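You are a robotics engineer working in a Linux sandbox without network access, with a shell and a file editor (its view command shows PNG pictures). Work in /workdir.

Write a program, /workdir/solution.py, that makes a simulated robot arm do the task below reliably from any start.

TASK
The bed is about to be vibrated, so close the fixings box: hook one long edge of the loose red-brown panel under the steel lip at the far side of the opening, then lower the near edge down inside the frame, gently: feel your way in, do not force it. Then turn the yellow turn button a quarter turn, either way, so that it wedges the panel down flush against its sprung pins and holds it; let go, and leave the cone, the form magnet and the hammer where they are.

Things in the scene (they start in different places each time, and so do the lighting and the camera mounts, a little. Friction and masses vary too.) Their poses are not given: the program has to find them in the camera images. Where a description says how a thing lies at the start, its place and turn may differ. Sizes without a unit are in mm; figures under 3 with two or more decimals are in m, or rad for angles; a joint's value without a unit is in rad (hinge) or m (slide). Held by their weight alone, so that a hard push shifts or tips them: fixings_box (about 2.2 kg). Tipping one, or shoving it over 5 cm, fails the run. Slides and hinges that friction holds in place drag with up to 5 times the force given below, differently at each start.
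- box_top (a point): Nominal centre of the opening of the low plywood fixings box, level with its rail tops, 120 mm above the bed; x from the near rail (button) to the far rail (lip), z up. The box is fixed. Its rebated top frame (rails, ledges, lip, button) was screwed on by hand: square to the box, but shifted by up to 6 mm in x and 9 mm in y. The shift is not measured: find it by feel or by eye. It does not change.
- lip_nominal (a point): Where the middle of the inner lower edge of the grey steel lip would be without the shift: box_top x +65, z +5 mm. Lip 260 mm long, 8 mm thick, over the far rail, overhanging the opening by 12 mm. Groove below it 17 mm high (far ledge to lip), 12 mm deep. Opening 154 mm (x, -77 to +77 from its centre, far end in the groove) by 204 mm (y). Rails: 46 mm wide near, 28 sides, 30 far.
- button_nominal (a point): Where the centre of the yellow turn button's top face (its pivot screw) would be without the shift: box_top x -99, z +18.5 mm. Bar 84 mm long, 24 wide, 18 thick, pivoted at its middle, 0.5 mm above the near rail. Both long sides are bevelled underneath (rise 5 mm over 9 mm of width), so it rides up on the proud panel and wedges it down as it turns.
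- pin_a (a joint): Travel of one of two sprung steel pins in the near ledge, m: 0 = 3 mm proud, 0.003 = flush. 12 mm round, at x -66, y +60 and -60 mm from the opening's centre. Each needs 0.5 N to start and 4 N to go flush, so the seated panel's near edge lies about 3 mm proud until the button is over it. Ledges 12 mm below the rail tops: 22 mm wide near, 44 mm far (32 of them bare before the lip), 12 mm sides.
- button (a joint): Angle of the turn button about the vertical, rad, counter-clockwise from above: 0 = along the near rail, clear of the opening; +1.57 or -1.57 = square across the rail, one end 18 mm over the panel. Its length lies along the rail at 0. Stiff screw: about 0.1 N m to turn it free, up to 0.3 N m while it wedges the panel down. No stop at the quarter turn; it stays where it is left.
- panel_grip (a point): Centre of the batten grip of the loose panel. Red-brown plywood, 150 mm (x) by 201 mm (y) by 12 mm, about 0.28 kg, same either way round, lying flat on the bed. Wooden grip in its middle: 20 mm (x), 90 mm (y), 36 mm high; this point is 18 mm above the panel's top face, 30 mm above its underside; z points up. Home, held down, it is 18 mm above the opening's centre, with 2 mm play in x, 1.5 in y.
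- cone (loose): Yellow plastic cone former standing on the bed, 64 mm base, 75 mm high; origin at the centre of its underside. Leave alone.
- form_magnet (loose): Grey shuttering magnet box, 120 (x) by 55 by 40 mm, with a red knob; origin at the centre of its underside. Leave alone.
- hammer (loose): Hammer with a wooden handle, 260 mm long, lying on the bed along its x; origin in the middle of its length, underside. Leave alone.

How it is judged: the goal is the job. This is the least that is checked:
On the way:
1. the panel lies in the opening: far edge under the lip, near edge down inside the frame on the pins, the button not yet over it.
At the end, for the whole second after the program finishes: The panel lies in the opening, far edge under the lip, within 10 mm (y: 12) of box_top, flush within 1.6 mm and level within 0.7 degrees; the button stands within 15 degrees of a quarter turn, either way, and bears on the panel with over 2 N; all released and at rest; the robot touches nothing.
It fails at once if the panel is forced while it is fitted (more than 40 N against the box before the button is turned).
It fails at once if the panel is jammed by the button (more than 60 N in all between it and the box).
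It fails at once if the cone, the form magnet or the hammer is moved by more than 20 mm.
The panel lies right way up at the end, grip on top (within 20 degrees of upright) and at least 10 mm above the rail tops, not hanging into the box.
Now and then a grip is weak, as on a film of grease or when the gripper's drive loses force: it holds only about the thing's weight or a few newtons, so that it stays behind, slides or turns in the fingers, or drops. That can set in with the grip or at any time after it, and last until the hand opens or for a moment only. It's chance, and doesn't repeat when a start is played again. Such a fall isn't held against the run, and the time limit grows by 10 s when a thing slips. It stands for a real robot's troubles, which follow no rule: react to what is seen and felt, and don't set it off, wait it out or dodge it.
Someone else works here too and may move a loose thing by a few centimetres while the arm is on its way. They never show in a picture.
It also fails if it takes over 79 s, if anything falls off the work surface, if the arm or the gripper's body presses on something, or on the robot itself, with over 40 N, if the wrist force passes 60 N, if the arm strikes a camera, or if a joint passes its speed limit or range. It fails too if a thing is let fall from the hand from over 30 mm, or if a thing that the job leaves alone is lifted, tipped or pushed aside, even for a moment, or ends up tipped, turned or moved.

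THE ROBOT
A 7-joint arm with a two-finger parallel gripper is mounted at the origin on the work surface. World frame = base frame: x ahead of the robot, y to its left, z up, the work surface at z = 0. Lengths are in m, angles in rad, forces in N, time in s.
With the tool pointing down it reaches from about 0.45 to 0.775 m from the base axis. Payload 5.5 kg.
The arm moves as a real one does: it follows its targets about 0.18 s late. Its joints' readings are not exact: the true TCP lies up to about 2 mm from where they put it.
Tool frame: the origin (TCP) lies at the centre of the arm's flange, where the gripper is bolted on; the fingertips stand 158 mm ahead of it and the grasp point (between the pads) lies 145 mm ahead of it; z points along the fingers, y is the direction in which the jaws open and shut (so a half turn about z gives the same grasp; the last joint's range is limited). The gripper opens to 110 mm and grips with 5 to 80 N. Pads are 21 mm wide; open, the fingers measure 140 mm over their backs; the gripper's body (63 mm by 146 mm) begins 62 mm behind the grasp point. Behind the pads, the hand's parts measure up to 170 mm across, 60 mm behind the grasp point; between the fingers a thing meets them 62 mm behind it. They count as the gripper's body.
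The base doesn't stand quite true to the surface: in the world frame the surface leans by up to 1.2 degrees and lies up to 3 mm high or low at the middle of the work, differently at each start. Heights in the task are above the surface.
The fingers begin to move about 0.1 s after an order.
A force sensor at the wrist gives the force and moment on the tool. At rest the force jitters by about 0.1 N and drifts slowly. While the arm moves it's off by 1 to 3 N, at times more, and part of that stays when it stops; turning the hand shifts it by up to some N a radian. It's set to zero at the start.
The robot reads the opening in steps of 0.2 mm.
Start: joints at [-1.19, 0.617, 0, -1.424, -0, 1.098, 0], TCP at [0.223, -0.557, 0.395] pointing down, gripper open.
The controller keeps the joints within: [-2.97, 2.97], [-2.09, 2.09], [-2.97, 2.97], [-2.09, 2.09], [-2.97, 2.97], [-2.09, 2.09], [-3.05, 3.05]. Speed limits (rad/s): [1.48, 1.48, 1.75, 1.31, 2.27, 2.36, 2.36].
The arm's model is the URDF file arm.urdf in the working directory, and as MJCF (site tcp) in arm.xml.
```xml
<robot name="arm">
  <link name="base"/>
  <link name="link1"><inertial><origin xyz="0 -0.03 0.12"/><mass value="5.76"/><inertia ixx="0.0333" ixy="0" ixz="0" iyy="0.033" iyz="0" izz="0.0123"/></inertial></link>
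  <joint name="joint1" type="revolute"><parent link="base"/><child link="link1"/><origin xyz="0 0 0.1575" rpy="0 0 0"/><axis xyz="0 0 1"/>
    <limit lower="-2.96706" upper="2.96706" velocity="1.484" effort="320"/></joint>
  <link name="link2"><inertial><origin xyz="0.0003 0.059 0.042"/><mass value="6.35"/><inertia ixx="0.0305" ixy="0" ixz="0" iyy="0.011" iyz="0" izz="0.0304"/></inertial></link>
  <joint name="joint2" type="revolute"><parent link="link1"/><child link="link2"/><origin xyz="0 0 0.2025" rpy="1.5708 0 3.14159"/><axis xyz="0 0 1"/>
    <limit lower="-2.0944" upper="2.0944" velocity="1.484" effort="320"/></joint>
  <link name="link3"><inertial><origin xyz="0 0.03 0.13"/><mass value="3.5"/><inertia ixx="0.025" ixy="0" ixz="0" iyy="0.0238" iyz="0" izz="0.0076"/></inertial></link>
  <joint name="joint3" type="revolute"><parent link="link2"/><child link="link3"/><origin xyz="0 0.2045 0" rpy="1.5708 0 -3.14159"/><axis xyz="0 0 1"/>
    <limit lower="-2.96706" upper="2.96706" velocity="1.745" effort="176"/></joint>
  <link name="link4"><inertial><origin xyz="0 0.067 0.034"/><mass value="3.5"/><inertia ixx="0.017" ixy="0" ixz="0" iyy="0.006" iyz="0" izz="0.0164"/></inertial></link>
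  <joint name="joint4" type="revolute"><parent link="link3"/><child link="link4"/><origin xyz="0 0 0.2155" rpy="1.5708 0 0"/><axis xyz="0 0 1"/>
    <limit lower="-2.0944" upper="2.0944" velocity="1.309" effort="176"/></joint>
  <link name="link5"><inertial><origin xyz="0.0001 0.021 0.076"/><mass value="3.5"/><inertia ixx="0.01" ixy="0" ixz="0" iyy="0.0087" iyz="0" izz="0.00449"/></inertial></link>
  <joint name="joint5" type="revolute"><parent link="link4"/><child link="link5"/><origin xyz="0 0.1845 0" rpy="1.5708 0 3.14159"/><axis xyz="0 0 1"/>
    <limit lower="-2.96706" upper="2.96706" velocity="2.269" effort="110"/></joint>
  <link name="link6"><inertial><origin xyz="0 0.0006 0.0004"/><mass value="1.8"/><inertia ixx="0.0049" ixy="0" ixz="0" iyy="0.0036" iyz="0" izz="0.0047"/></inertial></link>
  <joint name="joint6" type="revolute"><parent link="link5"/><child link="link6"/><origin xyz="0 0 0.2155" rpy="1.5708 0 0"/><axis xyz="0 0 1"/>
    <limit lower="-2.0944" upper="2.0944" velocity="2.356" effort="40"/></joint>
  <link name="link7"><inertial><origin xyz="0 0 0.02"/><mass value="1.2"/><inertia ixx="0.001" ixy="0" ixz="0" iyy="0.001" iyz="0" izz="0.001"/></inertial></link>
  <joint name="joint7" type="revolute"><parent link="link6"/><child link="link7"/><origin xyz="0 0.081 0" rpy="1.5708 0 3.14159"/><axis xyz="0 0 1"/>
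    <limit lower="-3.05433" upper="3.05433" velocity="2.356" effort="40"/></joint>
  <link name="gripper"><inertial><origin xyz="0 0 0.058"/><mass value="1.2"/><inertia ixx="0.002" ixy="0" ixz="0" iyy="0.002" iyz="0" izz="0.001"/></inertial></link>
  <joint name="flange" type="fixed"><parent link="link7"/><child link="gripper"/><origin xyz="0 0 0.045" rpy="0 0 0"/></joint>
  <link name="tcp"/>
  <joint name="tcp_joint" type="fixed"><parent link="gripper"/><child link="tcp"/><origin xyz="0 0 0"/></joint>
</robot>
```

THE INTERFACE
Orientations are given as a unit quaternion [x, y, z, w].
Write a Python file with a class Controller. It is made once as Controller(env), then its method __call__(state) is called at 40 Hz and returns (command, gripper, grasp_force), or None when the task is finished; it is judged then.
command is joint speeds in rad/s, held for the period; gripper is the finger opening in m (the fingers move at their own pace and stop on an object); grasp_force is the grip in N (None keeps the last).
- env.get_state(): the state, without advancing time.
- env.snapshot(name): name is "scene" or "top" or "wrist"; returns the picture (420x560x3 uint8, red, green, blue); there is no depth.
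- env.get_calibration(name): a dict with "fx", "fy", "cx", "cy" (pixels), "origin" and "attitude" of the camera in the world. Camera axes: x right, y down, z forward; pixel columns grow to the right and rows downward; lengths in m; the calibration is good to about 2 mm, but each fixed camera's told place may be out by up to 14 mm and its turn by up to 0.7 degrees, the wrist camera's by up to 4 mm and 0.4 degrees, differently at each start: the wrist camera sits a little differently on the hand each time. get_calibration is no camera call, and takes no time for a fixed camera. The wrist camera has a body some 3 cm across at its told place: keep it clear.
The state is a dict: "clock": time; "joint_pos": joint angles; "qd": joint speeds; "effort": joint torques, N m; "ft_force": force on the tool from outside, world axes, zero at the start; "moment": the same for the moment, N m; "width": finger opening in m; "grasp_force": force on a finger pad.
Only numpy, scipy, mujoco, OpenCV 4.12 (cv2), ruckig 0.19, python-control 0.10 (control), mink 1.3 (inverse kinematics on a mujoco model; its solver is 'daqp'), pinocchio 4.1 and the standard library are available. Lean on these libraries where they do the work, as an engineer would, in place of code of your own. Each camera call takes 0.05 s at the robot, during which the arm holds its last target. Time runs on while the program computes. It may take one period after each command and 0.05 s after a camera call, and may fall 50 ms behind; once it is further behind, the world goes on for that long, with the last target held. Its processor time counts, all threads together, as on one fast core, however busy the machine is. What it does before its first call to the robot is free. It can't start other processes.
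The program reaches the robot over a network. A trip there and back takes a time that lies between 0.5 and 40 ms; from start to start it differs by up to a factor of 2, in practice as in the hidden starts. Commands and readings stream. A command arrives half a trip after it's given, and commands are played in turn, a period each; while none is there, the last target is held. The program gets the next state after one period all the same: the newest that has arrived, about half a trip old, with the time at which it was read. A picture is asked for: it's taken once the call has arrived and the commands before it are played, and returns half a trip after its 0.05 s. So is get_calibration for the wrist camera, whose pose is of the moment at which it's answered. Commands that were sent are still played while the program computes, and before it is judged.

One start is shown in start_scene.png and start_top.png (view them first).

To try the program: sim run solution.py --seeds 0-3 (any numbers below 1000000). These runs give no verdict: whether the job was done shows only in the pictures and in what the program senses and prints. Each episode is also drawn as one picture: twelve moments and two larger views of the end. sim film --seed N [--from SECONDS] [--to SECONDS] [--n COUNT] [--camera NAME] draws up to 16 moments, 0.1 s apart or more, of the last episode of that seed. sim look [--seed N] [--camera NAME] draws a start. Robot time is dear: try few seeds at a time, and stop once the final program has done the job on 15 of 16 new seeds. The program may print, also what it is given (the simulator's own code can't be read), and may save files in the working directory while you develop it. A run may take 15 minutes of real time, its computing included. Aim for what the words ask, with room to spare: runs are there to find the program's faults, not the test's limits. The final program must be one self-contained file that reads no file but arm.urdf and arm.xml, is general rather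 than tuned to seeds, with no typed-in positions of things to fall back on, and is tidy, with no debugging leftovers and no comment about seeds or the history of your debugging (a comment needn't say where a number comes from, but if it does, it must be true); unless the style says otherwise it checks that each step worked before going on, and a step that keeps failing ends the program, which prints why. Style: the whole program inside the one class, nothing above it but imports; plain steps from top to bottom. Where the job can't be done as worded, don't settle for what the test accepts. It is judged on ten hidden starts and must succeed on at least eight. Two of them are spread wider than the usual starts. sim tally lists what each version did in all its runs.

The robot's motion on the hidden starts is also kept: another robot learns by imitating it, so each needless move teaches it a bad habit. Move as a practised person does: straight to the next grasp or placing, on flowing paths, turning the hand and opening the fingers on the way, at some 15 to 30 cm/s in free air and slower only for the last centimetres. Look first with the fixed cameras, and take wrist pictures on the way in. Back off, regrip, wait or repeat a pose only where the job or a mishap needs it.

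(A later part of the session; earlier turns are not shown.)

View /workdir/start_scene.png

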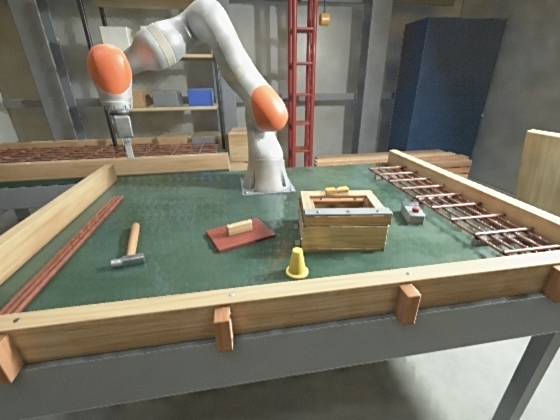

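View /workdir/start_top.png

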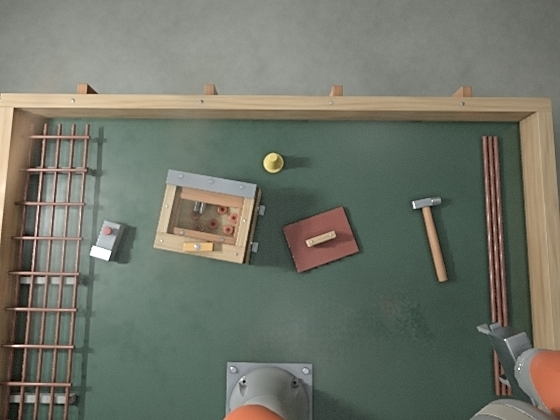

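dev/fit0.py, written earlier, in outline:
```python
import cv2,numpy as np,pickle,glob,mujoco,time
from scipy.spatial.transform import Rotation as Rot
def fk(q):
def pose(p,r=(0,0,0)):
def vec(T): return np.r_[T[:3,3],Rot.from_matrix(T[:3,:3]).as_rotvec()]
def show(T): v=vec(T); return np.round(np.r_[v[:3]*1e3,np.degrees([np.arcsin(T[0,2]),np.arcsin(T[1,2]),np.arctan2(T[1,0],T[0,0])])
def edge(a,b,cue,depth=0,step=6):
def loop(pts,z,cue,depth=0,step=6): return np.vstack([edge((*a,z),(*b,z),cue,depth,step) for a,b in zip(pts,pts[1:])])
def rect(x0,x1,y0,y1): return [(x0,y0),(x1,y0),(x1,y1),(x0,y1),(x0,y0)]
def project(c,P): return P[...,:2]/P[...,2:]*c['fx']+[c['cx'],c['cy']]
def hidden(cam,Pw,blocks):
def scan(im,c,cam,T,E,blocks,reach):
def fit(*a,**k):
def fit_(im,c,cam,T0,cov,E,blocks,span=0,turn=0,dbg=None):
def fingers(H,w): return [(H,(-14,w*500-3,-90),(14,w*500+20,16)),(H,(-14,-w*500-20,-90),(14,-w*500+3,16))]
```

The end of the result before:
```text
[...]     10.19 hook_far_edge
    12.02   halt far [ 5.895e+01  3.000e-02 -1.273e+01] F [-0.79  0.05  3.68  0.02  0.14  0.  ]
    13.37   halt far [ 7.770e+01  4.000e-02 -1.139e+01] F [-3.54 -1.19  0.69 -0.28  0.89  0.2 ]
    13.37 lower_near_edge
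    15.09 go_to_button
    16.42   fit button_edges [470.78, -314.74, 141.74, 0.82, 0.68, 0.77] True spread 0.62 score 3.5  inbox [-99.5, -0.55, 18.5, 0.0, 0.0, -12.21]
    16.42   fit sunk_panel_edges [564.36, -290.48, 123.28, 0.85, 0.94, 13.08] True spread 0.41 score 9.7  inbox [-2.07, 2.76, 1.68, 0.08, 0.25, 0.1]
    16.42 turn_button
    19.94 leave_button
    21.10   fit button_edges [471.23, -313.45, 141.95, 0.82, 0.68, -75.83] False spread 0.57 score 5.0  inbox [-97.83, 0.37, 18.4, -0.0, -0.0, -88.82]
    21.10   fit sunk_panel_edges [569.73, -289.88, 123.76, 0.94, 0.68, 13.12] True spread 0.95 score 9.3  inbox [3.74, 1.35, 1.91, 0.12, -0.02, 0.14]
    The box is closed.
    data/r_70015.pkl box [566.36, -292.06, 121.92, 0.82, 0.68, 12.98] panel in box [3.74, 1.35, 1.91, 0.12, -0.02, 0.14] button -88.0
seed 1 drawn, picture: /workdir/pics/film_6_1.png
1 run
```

```bash
cd /workdir; python dev/plot.py data/r_70015.pkl
```

View /workdir/m.png

View /workdir/m2.png

View /workdir/pics/film_6_1.png

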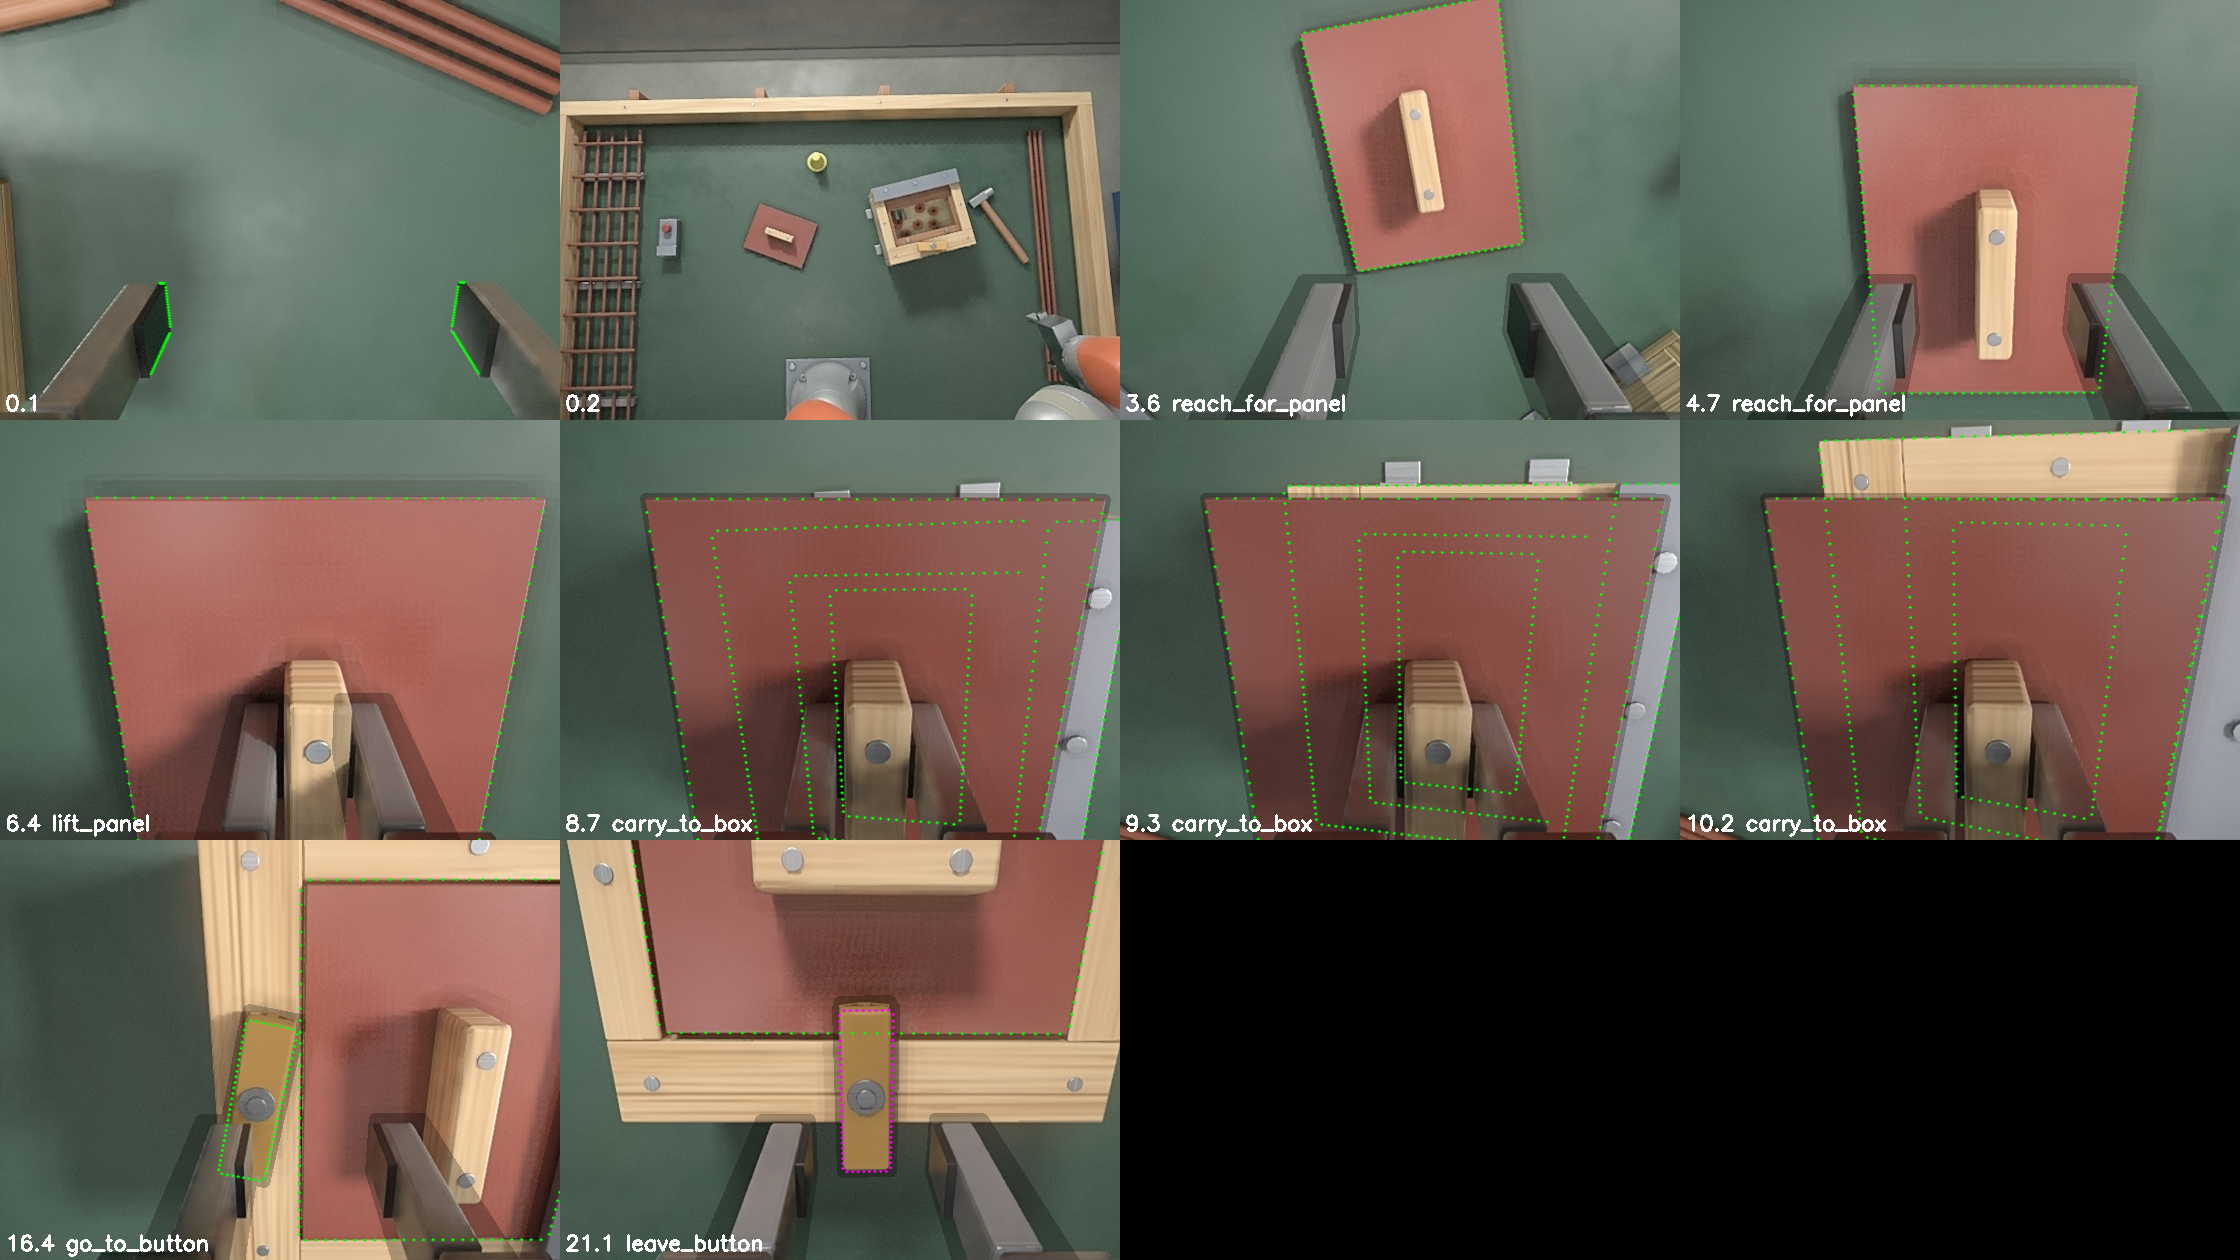

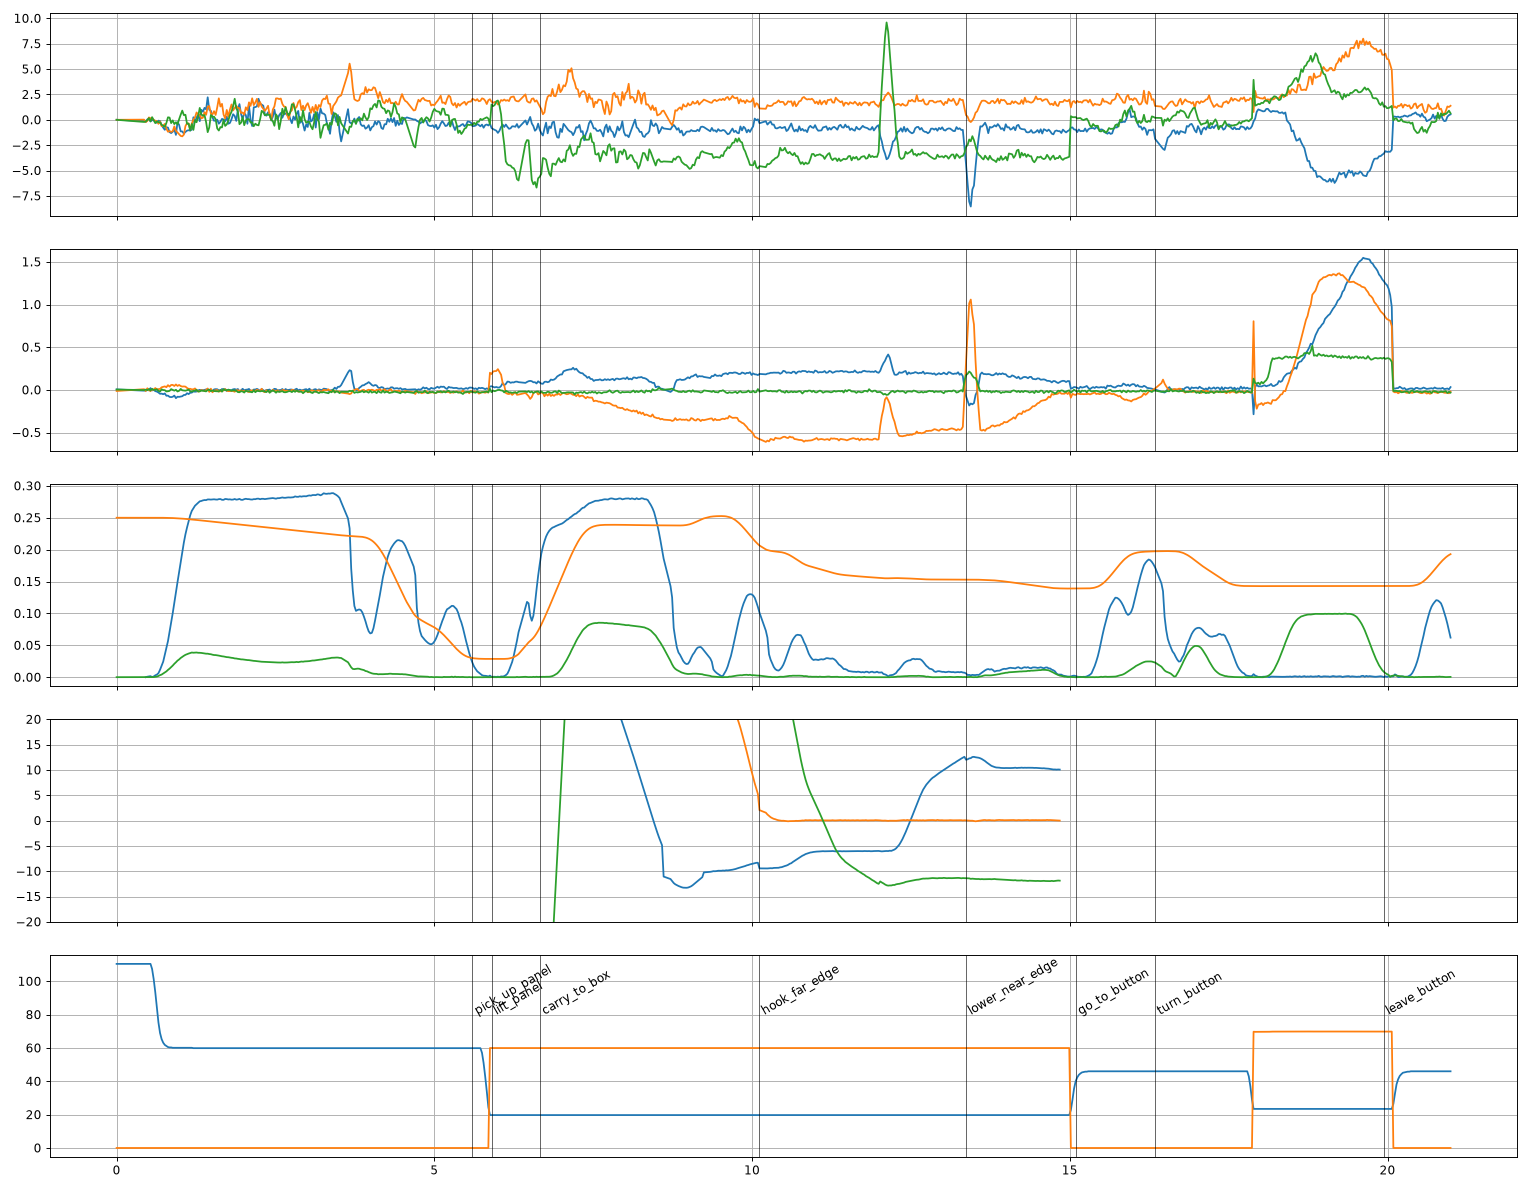

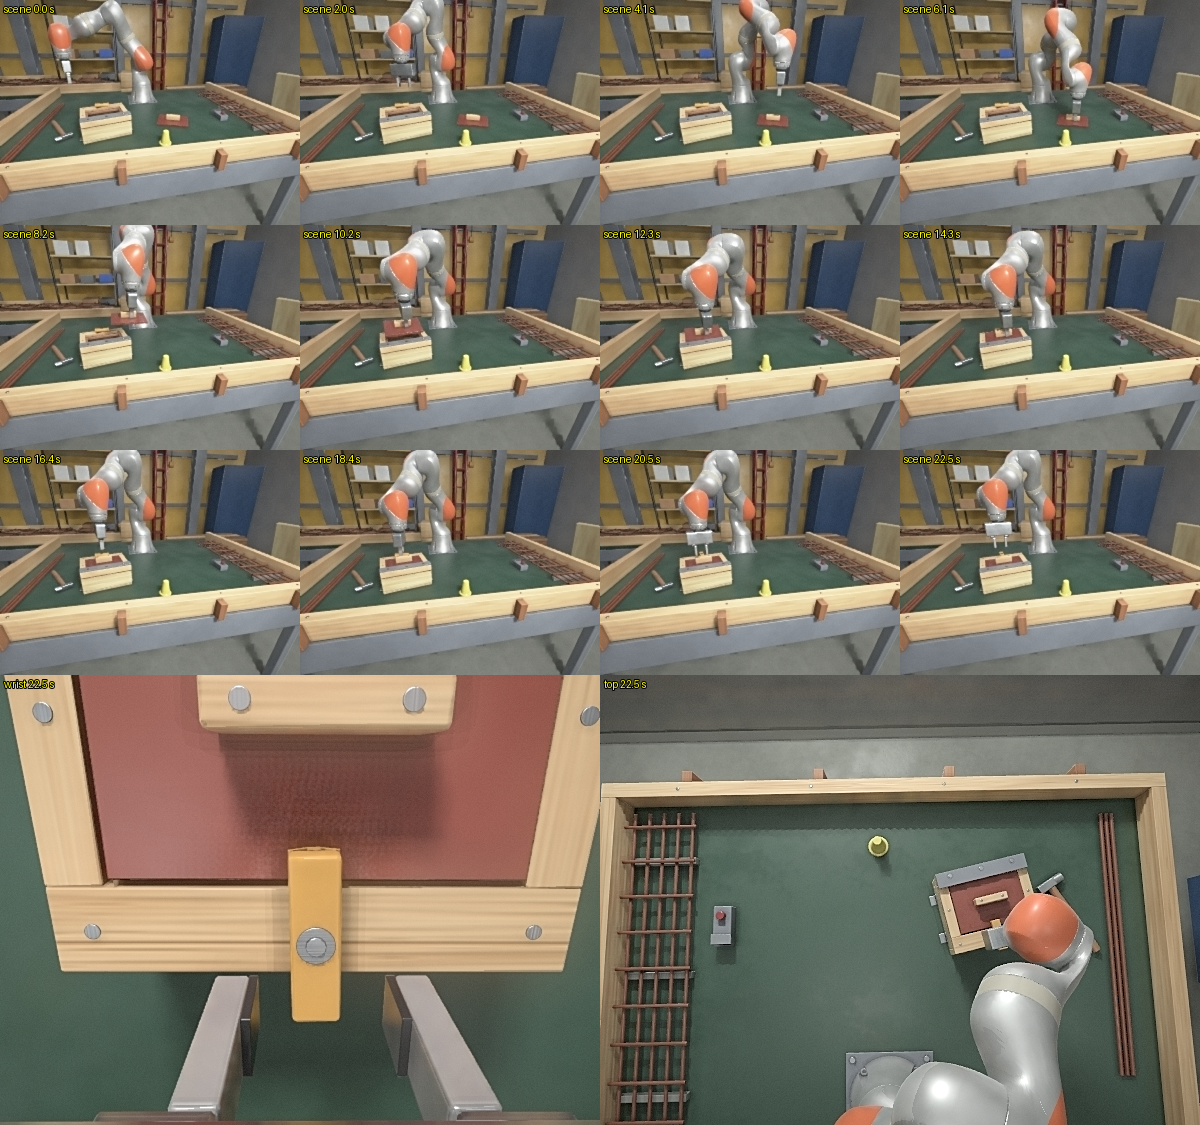

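```bash
cd /workdir; cat > dev/fit2.py <<'E'
import sys; sys.path.insert(0,'dev')
from fit0 import *
from scipy.interpolate import CubicHermiteSpline as CH
def e3(a,b,out,cue,step=1.2):
    E=edge(a,b,cue,0,step); E[:,3:6]=out; return E
for n,f in enumerate(sorted(glob.glob('data/p1*'))):
    D=pickle.load(open(f,'rb')); c=D['cal']['wrist']; he=D['he']
    p=D['pics'][2]; w=p['b']['width']*500; cue=(-3,0,0)
    E=np.vstack([x for s in (1,-1) for x in (e3((-9.5,s*w,13),(9.5,s*w,13),(0,0,1),cue),e3((10.5,s*w,12),(10.5,s*w,-12),(1,0,0),cue),e3((-10.5,s*(w+.3),13),(-10.5,s*(w+2.2),13),(0,0,1),cue,.3))])
    E[:,:3]-=he[:3,3]; T0=pose(he[:3,3])
    T,*_=fit(p['im'],c,he,T0,cov(2.5,2.5,.2,.2),E,[],.005,.002); HE=T0@inv(T)@he
    bx,by,ba=D['box']; px,py,pa=D['panel']
    def est(i,dt,M,G):
        p=D['pics'][i]; a,b=p['a'],p['b']; H=fk(CH([a['clock'],b['clock']],[a['joint_pos'],b['joint_pos']],[a['qd'],b['qd']])(b['clock']-dt))
        return fit(p['im'],c,H@HE,G,cov(20,4,1,2),M,fingers(H,b['width']),.03,.05)[0]
    B=est(5,.05,BOX,pose((bx,by,.12),(0,0,ba))); P=est(12,.05,PANEL,pose((px,py,.012),(0,0,pa-np.pi/2)))
    for i,M,G in ((3,BOX,B),(4,BOX,B),(6,BOX,B),(8,BOX,B),(11,PANEL,P)):
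        print(i,round(D['pics'][i]['b']['clock']-D['pics'][i]['a']['clock'],3),[show(inv(G)@est(i,dt,M,G))[[0,1,2,5]].tolist() for dt in (.04,.05,.06)])
E
OMP_NUM_THREADS=1 python dev/fit2.py; python - <<'E'
import pickle,cv2,numpy as np
D=pickle.load(open('/workdir/data/r_70015.pkl','rb'))
a=D['views'][-2].image[140:380,150:390]; b=D['views'][-1].image[130:370,190:430]
r=lambda x:(lambda l:np.dstack([np.clip((l[...,1]-l[...,2])*250,0,255)]*3).astype('u1'))(np.log(x+8.))
cv2.imwrite('/workdir/m.png',cv2.resize(np.vstack([np.hstack([a,b]),np.hstack([r(a),r(b)])]),None,fx=3,fy=3,interpolation=0)[...,::-1])
E
```

View /workdir/m.png

```text
3 0.075 [[-0.0, 0.0, 0.0, -0.0], [-0.0, 0.0, 0.0, -0.0], [-0.0, 0.0, 0.0, -0.0]]
4 0.075 [[0.46, 4.81, 0.1, -0.07], [-0.67, 0.95, -0.27, 0.06], [-1.8, -2.89, -0.65, 0.2]]
6 0.075 [[0.24, -0.0, -0.82, 1.02], [0.17, 0.17, -0.39, 0.34], [0.1, 0.36, 0.04, -0.34]]
8 0.075 [[-0.76, 0.34, -1.02, -0.74], [0.0, 0.62, -0.26, -0.11], [0.76, 0.89, 0.51, 0.52]]
11 0.075 [[-1.25, -0.92, -3.22, -0.03], [-1.06, -0.7, -1.33, -0.03], [-0.87, -0.48, 0.55, -0.04]]
3 0.092 [[3.58, 2.74, 1.15, -0.22], [1.51, 1.56, 0.53, -0.1], [-0.57, 0.36, -0.09, 0.02]]
4 0.083 [[1.34, 1.28, 0.27, -0.1], [-0.16, 0.27, -0.19, -0.0], [-1.67, -0.75, -0.67, 0.09]]
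6 0.083 [[-0.25, 0.3, -0.48, 0.74], [-0.12, 0.34, -0.05, 0.06], [0.0, 0.37, 0.39, -0.61]]
8 0.083 [[-0.9, -0.2, -0.94, -0.67], [-0.2, 0.27, -0.08, 0.06], [0.48, 0.72, 0.79, 0.79]]
11 0.083 [[-0.18, 0.84, -2.81, -0.41], [-0.28, 0.72, -0.92, -0.41], [-0.38, 0.59, 0.94, -0.42]]
3 0.083 [[4.38, 3.57, -4.79, 0.12], [1.91, 2.49, -5.45, 0.17], [-0.55, 1.41, -6.13, 0.23]]
4 0.083 [[3.11, 1.98, 0.95, -0.0], [1.3, 1.09, 0.42, 0.04], [-0.53, 0.18, -0.11, 0.09]]
6 0.075 [[0.23, 0.07, -0.52, 0.74], [-0.08, 0.04, -0.08, 0.06], [-0.39, 0.01, 0.36, -0.61]]
8 0.075 [[-0.92, -0.38, -1.01, -0.62], [0.21, 0.16, -0.09, 0.11], [1.31, 0.69, 0.83, 0.84]]
11 0.083 [[1.14, -1.54, -3.93, -0.17], [0.94, -1.2, -2.04, -0.17], [0.75, -0.87, -0.15, -0.17]]
```

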